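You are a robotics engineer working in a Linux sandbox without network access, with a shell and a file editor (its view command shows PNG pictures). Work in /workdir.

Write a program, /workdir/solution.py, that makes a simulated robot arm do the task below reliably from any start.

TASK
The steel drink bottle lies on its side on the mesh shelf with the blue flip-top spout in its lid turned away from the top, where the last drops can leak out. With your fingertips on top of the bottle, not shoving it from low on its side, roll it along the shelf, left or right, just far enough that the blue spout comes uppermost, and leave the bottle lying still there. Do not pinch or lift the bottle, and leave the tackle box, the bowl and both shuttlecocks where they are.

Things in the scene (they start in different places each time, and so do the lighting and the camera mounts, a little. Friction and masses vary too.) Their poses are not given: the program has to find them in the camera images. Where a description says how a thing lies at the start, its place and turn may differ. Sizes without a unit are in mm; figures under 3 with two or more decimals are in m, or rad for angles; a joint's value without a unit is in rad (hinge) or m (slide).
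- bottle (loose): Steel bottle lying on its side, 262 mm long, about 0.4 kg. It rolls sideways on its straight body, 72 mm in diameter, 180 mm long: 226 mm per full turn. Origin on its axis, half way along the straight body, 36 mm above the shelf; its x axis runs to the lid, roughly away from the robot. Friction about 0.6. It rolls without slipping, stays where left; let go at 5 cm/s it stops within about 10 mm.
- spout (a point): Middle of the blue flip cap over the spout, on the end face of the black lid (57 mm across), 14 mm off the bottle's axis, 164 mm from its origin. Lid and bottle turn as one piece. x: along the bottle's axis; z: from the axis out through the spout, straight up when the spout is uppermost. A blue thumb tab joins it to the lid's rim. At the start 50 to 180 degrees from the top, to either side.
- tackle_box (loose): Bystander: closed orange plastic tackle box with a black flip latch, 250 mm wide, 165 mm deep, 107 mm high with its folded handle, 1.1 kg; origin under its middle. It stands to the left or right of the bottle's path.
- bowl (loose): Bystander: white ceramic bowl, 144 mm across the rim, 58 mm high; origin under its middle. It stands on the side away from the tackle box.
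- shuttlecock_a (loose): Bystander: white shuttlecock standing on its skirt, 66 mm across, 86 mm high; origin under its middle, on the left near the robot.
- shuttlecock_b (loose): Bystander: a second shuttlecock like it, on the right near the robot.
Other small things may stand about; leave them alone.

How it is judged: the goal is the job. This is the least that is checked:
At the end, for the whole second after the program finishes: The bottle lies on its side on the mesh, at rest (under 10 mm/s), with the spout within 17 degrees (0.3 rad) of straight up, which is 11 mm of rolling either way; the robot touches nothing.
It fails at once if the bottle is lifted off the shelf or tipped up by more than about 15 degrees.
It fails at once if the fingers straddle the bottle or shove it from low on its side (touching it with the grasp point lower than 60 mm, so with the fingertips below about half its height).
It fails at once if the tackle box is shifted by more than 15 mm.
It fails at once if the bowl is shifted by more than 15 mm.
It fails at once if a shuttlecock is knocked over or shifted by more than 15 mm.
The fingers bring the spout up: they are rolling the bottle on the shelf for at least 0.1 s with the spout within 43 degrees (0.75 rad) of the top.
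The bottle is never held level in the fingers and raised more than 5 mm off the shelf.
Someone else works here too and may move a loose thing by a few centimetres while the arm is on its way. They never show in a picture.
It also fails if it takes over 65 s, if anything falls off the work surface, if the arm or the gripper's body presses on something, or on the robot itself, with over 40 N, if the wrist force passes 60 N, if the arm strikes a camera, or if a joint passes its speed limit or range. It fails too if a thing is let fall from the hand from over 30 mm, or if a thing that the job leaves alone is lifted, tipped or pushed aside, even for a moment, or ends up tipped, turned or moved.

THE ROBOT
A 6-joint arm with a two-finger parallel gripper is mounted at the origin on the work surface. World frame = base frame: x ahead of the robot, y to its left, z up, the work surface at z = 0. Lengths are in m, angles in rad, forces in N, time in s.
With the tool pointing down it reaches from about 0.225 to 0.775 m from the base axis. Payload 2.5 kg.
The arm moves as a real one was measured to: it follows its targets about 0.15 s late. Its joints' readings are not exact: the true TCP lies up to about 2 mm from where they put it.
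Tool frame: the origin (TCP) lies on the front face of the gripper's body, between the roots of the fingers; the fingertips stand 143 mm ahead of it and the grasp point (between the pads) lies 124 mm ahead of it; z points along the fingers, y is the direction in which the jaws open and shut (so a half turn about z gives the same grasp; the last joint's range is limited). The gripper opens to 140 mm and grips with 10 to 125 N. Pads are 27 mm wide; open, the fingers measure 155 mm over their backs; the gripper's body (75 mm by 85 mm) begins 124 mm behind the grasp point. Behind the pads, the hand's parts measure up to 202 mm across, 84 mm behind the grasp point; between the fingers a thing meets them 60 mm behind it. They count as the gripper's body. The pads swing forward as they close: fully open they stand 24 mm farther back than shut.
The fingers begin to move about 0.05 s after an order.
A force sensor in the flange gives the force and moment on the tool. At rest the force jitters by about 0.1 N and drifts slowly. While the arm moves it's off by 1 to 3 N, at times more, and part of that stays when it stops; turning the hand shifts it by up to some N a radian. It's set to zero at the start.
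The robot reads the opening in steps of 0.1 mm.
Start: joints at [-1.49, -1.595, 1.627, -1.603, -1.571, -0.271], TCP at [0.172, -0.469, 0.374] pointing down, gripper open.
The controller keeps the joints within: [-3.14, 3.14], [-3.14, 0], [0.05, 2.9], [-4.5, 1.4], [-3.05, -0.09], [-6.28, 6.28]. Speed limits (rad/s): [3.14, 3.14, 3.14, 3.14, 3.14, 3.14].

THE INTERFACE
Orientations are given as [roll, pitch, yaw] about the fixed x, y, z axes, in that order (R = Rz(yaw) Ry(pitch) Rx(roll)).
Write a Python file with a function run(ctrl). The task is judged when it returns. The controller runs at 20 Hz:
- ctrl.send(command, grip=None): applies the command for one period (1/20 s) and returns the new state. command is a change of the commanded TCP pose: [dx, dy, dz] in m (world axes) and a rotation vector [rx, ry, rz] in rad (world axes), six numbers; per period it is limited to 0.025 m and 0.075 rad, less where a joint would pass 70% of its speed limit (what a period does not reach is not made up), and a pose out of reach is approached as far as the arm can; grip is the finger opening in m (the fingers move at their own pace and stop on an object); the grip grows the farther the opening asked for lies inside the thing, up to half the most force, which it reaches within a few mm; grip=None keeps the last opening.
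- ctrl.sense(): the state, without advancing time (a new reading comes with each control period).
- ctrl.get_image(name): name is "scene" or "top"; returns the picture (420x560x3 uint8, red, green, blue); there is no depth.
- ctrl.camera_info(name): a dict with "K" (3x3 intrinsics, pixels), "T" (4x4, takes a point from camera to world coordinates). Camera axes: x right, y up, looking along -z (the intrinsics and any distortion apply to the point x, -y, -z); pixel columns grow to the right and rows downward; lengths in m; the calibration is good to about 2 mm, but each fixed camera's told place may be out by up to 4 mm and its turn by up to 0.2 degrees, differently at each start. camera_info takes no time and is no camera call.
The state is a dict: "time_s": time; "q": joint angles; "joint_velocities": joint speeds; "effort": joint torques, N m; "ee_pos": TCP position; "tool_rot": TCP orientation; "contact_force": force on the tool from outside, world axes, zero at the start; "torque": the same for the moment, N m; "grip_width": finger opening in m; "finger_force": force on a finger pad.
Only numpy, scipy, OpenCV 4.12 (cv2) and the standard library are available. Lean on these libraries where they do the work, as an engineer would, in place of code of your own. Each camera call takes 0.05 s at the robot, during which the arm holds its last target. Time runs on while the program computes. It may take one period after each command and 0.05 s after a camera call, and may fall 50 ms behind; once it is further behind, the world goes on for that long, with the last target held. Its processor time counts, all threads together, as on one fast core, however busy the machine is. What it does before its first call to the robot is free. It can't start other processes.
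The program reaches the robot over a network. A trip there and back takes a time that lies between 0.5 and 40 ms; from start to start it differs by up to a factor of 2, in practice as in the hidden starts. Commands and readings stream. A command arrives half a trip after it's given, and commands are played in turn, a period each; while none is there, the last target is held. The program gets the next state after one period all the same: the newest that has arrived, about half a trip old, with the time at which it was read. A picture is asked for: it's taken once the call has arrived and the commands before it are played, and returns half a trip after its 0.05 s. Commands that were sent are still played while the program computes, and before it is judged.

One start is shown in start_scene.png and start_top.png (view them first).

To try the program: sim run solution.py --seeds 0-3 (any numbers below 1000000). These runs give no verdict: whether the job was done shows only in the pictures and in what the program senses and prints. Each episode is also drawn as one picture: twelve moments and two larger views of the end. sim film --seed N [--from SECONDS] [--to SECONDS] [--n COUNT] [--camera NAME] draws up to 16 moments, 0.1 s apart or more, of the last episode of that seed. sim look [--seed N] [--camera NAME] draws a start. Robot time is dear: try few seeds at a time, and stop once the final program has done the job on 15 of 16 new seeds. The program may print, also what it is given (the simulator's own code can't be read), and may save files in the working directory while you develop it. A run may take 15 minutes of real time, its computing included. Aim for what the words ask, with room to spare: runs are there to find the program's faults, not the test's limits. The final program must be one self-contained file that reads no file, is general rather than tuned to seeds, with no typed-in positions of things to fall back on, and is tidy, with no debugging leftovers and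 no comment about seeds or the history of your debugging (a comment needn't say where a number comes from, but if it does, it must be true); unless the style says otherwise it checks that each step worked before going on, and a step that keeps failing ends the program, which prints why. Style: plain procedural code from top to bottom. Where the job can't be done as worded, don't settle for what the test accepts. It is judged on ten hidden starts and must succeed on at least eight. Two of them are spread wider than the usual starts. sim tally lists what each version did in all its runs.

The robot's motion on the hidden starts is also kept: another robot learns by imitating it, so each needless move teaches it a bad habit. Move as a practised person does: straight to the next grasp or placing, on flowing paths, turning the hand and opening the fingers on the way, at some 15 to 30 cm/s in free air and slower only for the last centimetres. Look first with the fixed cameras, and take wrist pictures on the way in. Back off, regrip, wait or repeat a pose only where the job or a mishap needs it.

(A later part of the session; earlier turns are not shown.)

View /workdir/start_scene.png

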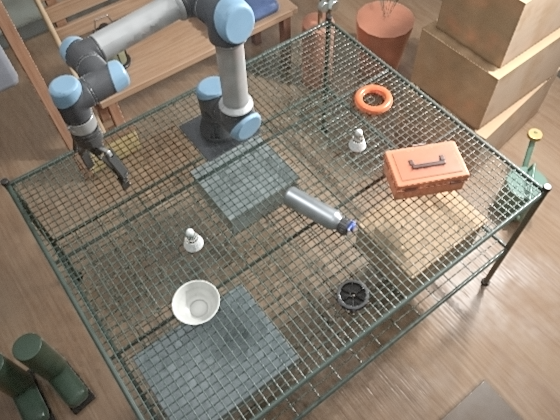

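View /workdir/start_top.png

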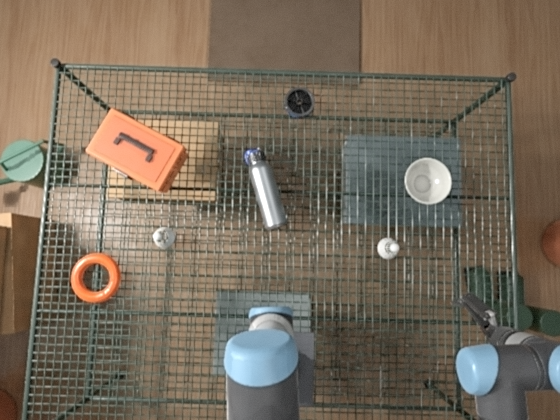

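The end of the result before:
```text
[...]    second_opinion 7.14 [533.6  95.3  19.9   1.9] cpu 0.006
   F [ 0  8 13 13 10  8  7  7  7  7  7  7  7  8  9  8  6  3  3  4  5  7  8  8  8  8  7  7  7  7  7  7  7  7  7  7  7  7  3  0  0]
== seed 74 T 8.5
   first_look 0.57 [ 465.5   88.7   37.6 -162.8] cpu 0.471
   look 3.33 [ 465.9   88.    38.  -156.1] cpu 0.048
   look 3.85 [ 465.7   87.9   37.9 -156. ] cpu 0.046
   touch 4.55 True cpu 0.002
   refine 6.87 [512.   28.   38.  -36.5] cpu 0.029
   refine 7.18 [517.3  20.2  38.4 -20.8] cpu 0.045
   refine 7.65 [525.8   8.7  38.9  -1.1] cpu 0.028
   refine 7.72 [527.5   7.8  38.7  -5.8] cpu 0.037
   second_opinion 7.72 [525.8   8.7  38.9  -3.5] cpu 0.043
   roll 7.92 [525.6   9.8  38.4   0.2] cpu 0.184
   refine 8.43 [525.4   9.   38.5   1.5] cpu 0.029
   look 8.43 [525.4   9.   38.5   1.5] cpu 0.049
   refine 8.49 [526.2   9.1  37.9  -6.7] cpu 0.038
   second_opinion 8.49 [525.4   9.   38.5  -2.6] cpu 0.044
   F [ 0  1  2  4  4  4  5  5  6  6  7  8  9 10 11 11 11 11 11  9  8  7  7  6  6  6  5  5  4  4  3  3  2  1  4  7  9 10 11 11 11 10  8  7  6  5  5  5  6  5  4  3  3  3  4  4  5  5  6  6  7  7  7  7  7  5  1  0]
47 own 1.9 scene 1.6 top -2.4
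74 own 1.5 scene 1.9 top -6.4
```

```bash
cd /workdir; sim run solution.py --seeds 200-207 | tee f1.txt | grep -v -e printed | sed 's/peaks (.*limit)//'
```

```text
seed 200: ran (9.82 s, 0.62 s of it while the program computed)
  : {'wrist_N': 16.75, 'joint_speed': 0.25}
    Done: the spout is 0 degrees from the top.
seed 201: ran (9.82 s, 0.55 s of it while the program computed)
  : {'wrist_N': 14.79, 'joint_speed': 0.26}
    Done: the spout is 0 degrees from the top.
seed 202: ran (8.95 s, 0.62 s of it while the program computed)
  : {'wrist_N': 13.46, 'joint_speed': 0.21}
    Done: the spout is 2 degrees from the top.
seed 203: ran (9.35 s, 0.57 s of it while the program computed)
  : {'wrist_N': 13.18, 'joint_speed': 0.26}; upsets: ['bottle was moved 23 mm at 2.7 s']
    Done: the spout is 1 degrees from the top.
seed 204: ran (8.18 s, 0.67 s of it while the program computed)
  : {'wrist_N': 11.48, 'joint_speed': 0.24}
    Done: the spout is -3 degrees from the top.
seed 205: ran (9.77 s, 0.61 s of it while the program computed)
  : {'wrist_N': 15.93, 'joint_speed': 0.22}; upsets: ['bottle was moved 21 mm at 2.6 s']
    Done: the spout is 2 degrees from the top.
seed 206: ran (8.76 s, 0.64 s of it while the program computed)
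  : {'wrist_N': 12.64, 'joint_speed': 0.22}; upsets: ['bottle was moved 22 mm at 2.6 s']
    Done: the spout is 2 degrees from the top.
seed 207: ran (8.81 s, 0.62 s of it while the program computed)
  : {'wrist_N': 11.35, 'joint_speed': 0.25}; upsets: ['bottle was moved 16 mm at 2.3 s']
    Done: the spout is -3 degrees from the top.
seed 200 drawn, picture: /workdir/pics/film_120_200.png
seed 201 drawn, picture: /workdir/pics/film_120_201.png
seed 202 drawn, picture: /workdir/pics/film_120_202.png
seed 203 drawn, picture: /workdir/pics/film_120_203.png
seed 204 drawn, picture: /workdir/pics/film_120_204.png
seed 205 drawn, picture: /workdir/pics/film_120_205.png
seed 206 drawn, picture: /workdir/pics/film_120_206.png
seed 207 drawn, picture: /workdir/pics/film_120_207.png
8 run
```

```bash
cd /workdir; sim run solution.py --seeds 208-215 | tee f2.txt | grep -v -e printed -e drawn | sed 's/peaks (.*limit)//'
python3 - <<'E'
import cv2,numpy as np,re
fs=re.findall(r'/workdir\S+png',open('f1.txt').read()+open('f2.txt').read());A=[];B=[]
for f in fs:
    im=cv2.imread(f);t=[]
    for v in(im[675:,:600],im[675:,600:]):
        b,g,r=cv2.split(v.astype(np.float32));s=cv2.GaussianBlur(np.minimum(b-r,b+r-2*g),(0,0),2);s[:100]=0
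        u,w=cv2.minMaxLoc(s)[3];u=np.clip(u,22,570);w=np.clip(w,22,420);t.append(cv2.resize(v[w-22:w+22,u-22:u+22],None,fx=5,fy=5,interpolation=cv2.INTER_CUBIC))
    t=np.hstack(t);cv2.putText(t,f[-7:-4],(3,20),0,.7,(255,255,255),2);A.append(t)
    a,b=im[:225,:300],im[450:675,900:];B.append(cv2.resize(np.clip(cv2.absdiff(a,b).astype(int)*2+a//4,0,255).astype(np.uint8),None,fx=1.5,fy=1.5))
for n,L in(('z',A),('z2',B)):cv2.imwrite(n+'.png',np.vstack([np.hstack(L[r:r+4]) for r in range(0,16,4)]))
E
```

View /workdir/z.png

View /workdir/z2.png

```text
seed 208: ran (8.59 s, 0.72 s of it while the program computed)
  : {'wrist_N': 13.06, 'joint_speed': 0.25}
    Done: the spout is 0 degrees from the top.
seed 209: ran (8.27 s, 0.38 s of it while the program computed)
  : {'wrist_N': 13.89, 'joint_speed': 0.22}
    Done: the spout is -1 degrees from the top.
seed 210: ran (8.15 s, 0.85 s of it while the program computed)
  : {'wrist_N': 13.34, 'joint_speed': 0.25}; upsets: ['bottle was moved 23 mm at 2.3 s']
    Done: the spout is -1 degrees from the top.
seed 211: ran (10.02 s, 0.76 s of it while the program computed)
  : {'wrist_N': 13.9, 'joint_speed': 0.27}; upsets: ['bottle was moved 22 mm at 2.6 s']
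    Done: the spout is -1 degrees from the top.
seed 212: ran (8.32 s, 0.53 s of it while the program computed)
  : {'wrist_N': 10.27, 'joint_speed': 0.21}
    Done: the spout is -0 degrees from the top.
seed 213: ran (10.09 s, 0.71 s of it while the program computed)
  : {'wrist_N': 10.31, 'joint_speed': 0.24}
    Done: the spout is -0 degrees from the top.
seed 214: ran (10.42 s, 0.75 s of it while the program computed)
  : {'wrist_N': 8.7, 'joint_speed': 0.29}; upsets: ['bottle was moved 24 mm at 2.2 s']
    Done: the spout is 0 degrees from the top.
seed 215: ran (10.21 s, 0.68 s of it while the program computed)
  : {'wrist_N': 13.06, 'joint_speed': 0.31}; upsets: ['bottle was moved 25 mm at 2.2 s']
    Done: the spout is -2 degrees from the top.
8 run
```

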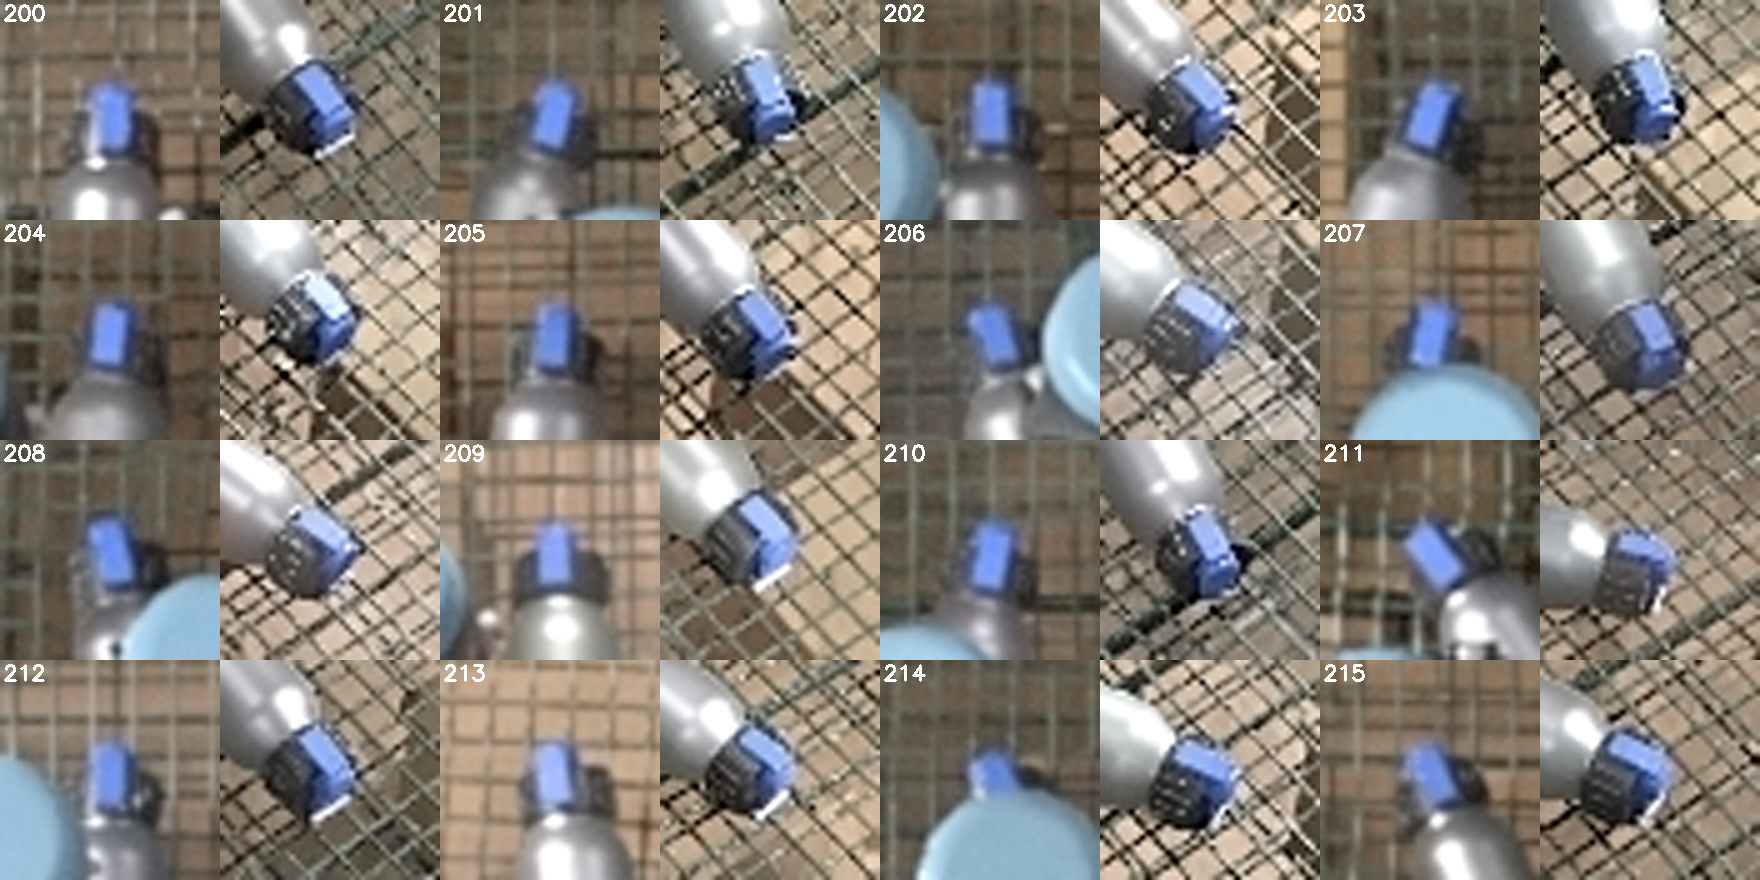

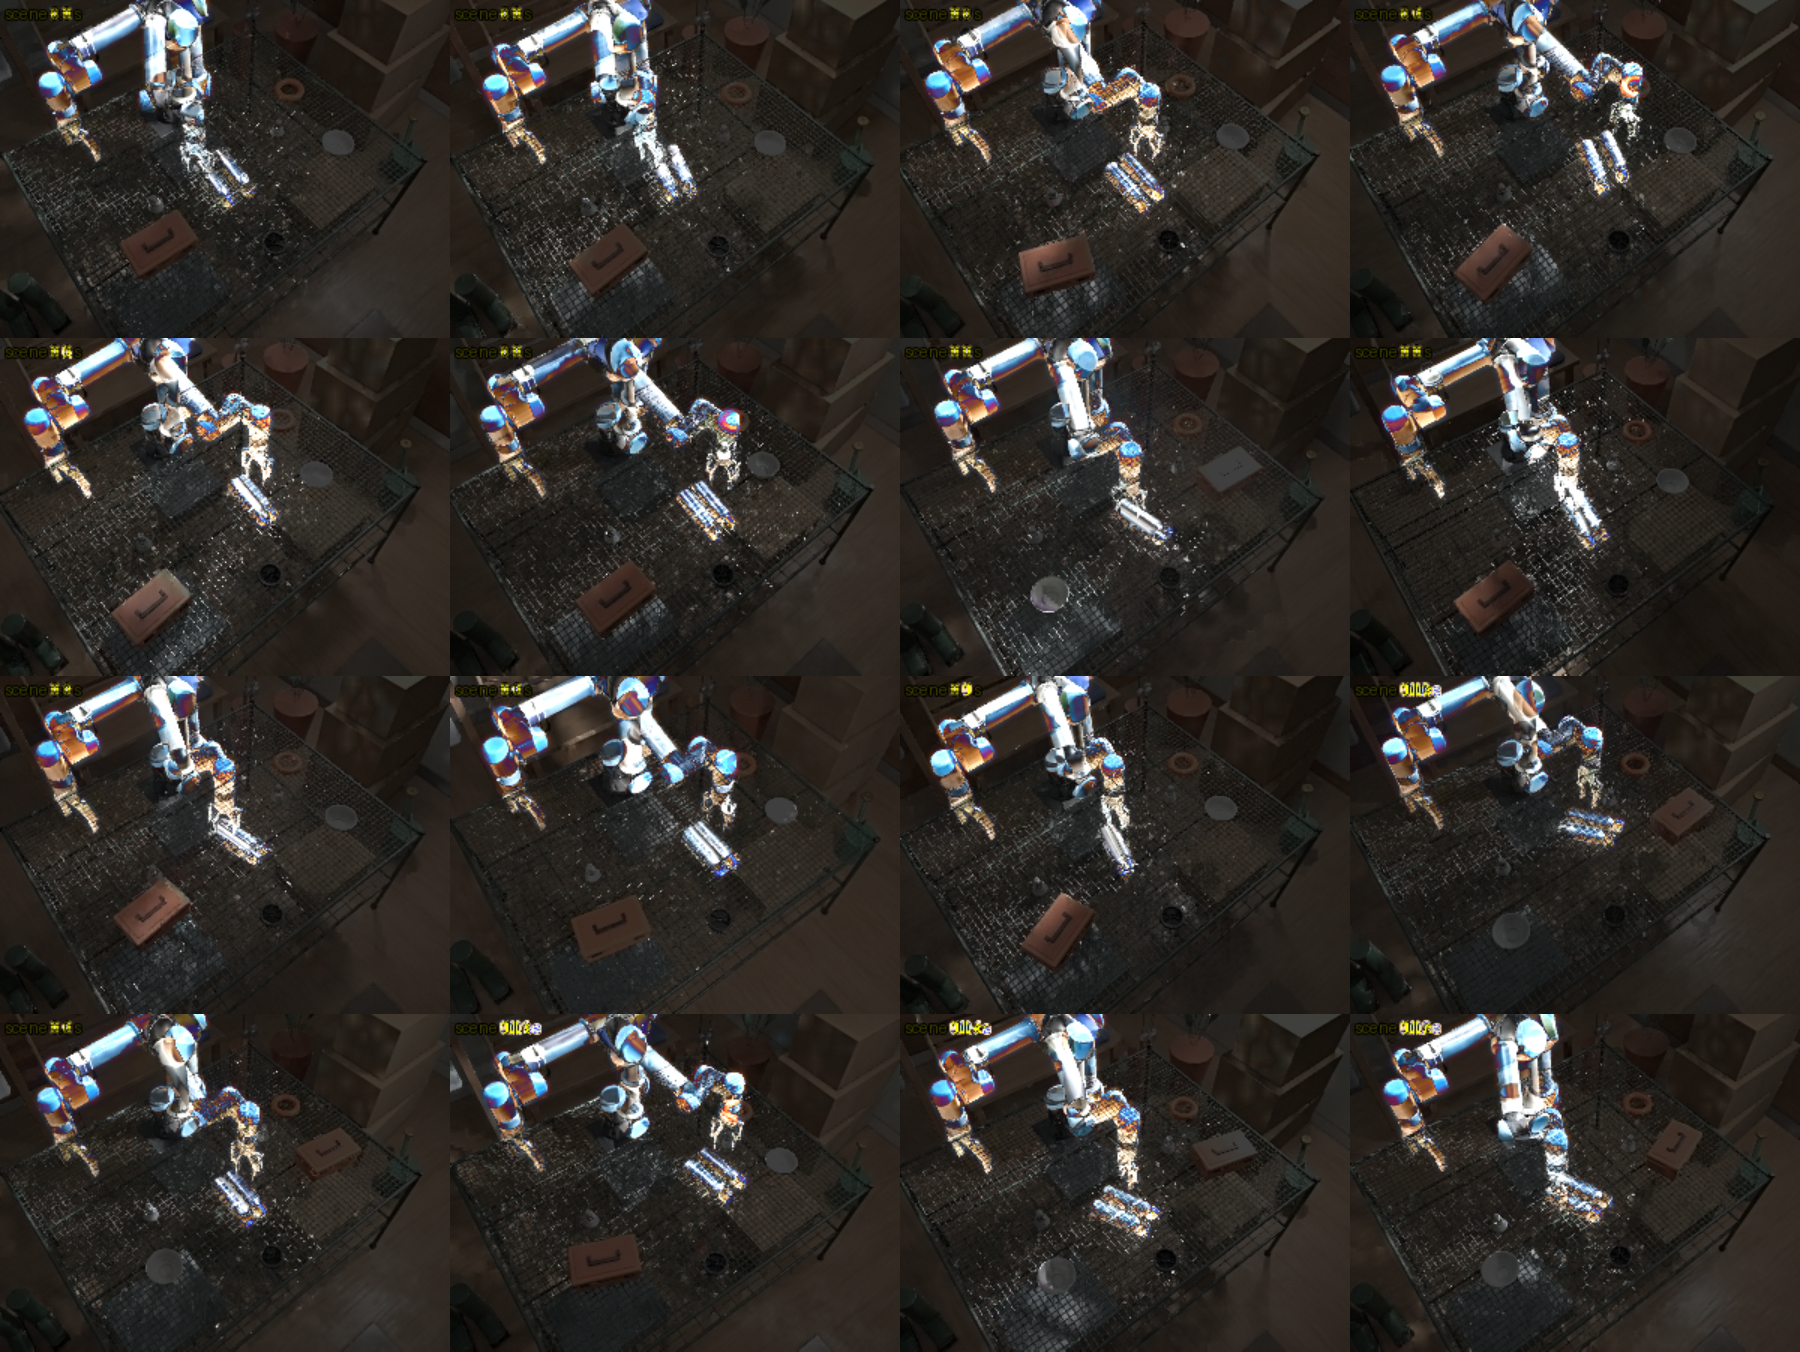

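```bash
cd /workdir; python3 - <<'E'
import cv2,numpy as np,re,subprocess
fs={f[-7:-4]:f for f in re.findall(r'/workdir\S+png',open('f1.txt').read()+open('f2.txt').read())};A=[]
for s in('202','203','204','205','209','211','212','213'):
    p=subprocess.run(['sim','look','--seed',s,'--camera','top'],capture_output=True,text=True).stdout.split()[-1]
    a=cv2.resize(cv2.imread(p),(600,450));b=cv2.imread(fs[s])[675:,:600]
    A.append(cv2.resize(np.hstack([a[130:320,70:290],b[130:320,70:290]]),None,fx=2,fy=2))
cv2.imwrite('z.png',np.vstack([np.hstack(A[r:r+2]) for r in range(0,8,2)]))
E
sim tally | tail -30; grep -n -i -E "seed|open\(|debug" solution.py; wc -l solution.py
```

View /workdir/z.png

```text
version 1, probe.py: 2 runs, on seeds 0-1; peak wrist force 0 N, highest fall 0 mm, largest shift of a thing to be left alone 0 mm
version 2, probe.py: 80 runs, on seeds 0-19,25-84; peak wrist force 0 N, highest fall 0 mm, largest shift of a thing to be left alone 0 mm
version 3, exp.py: 1 runs, on seeds 12; peak wrist force 20 N, highest fall 0 mm, largest shift of a thing to be left alone 0 mm
version 4, dev.py: 3 runs, on seeds 1,3,10; peak wrist force 13 N, highest fall 0 mm, largest shift of a thing to be left alone 0 mm
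version 5, dev.py: 6 runs, on seeds 5-7,17-19; peak wrist force 17 N, highest fall 0 mm, largest shift of a thing to be left alone 0 mm
version 6, dev.py: 8 runs, on seeds 10,15,20-25; peak wrist force 16 N, highest fall 0 mm, largest shift of a thing to be left alone 0 mm
version 7, dev.py: 6 runs, on seeds 16,25,31,47,53,74; peak wrist force 13 N, highest fall 0 mm, largest shift of a thing to be left alone 0 mm
version 8, dev.py: 4 runs, on seeds 44,47,71,74; peak wrist force 15 N, highest fall 0 mm, largest shift of a thing to be left alone 0 mm
version 9, dev.py: 2 runs, on seeds 47,74; peak wrist force 13 N, highest fall 0 mm, largest shift of a thing to be left alone 0 mm
version 10, solution.py as it stands: 16 runs, on seeds 200-215; peak wrist force 17 N, highest fall 0 mm, largest shift of a thing to be left alone 0 mm
567 solution.py
```

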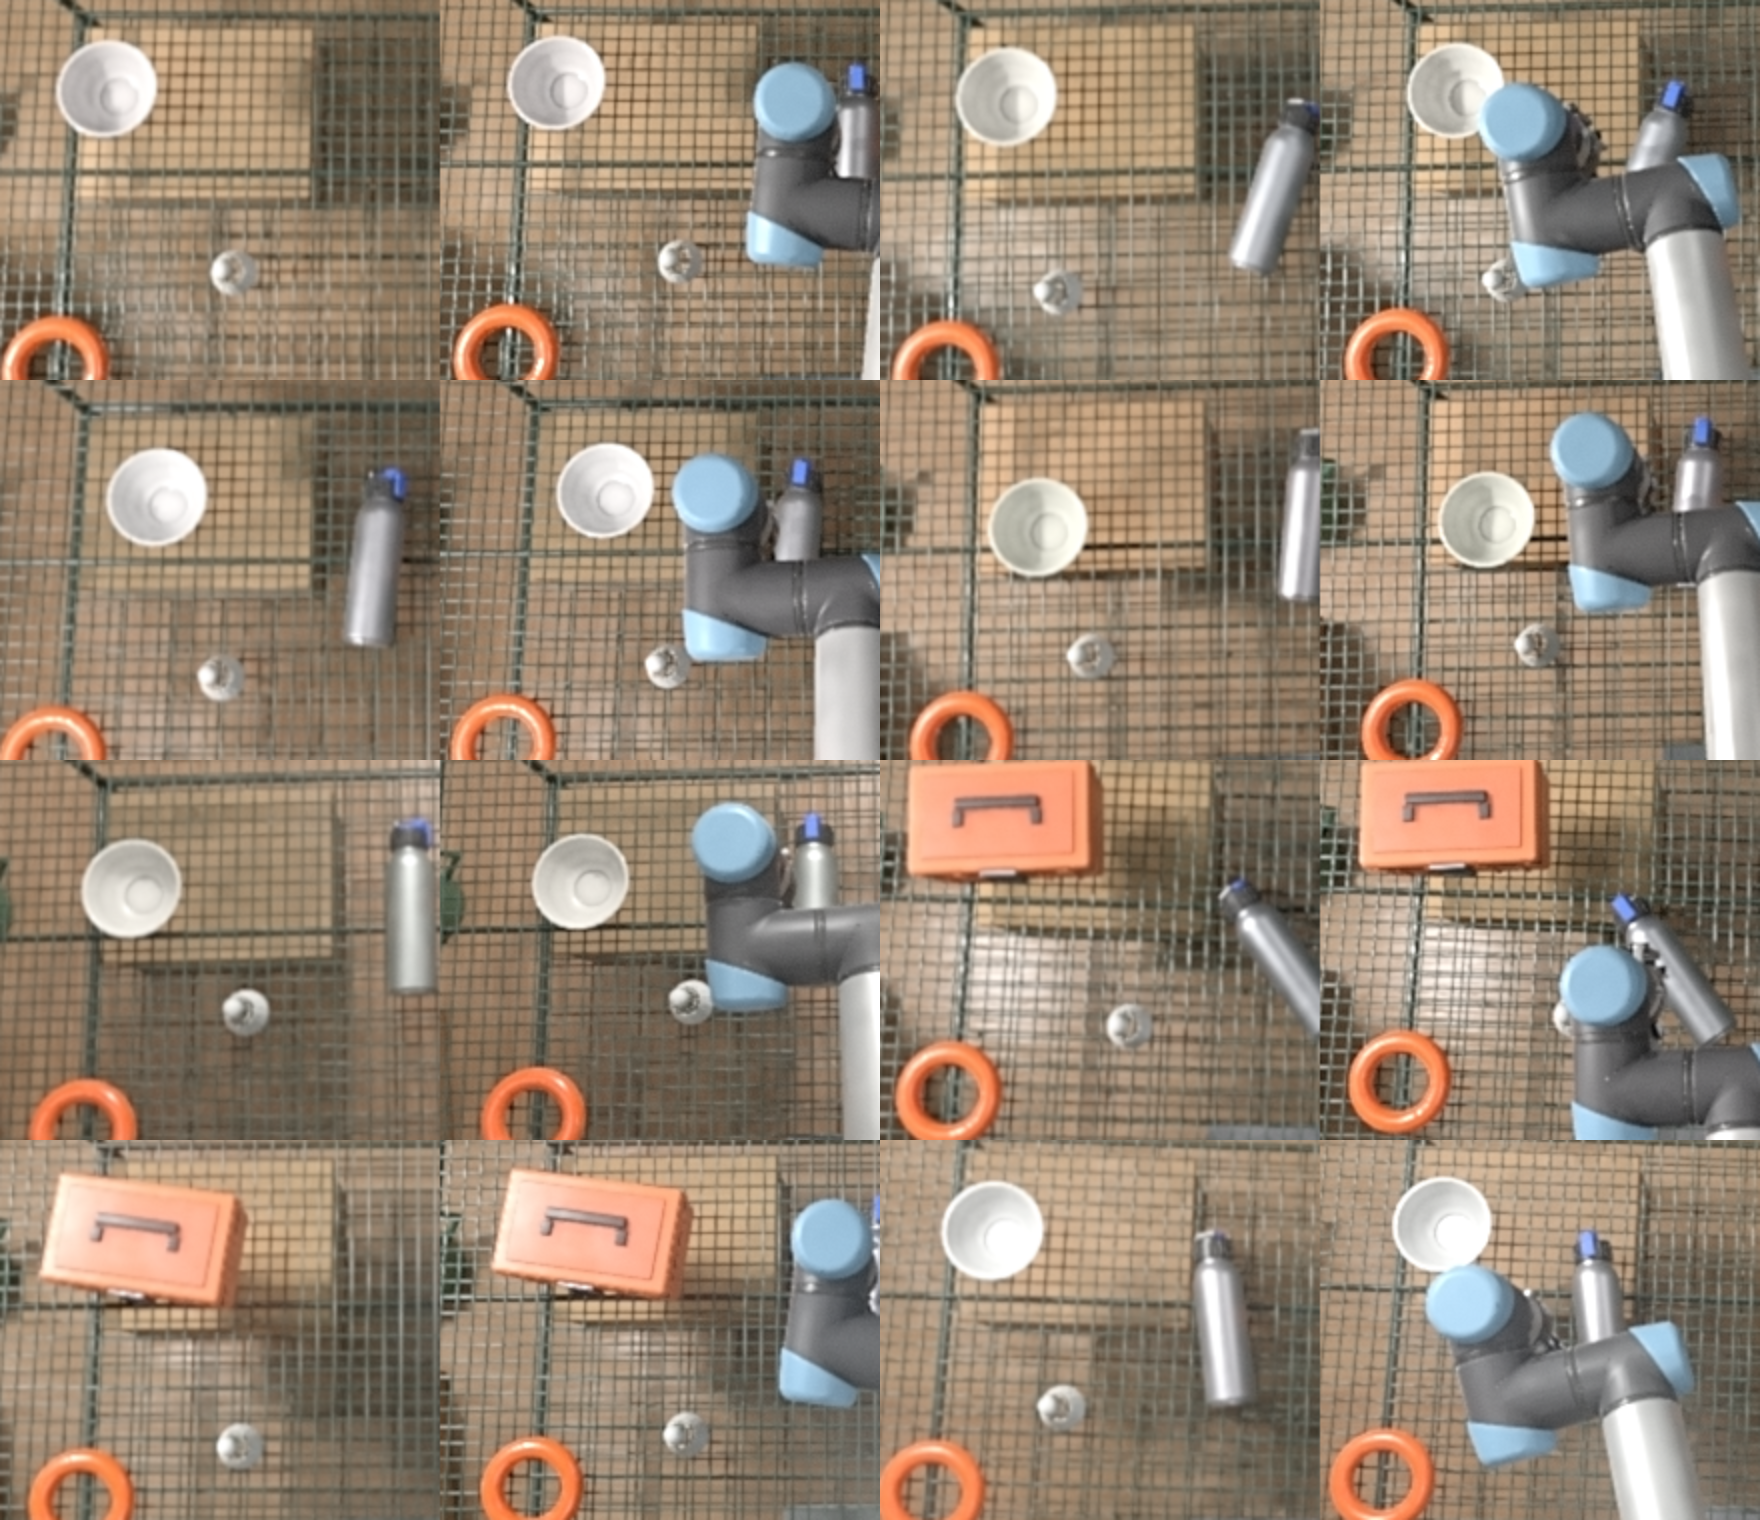

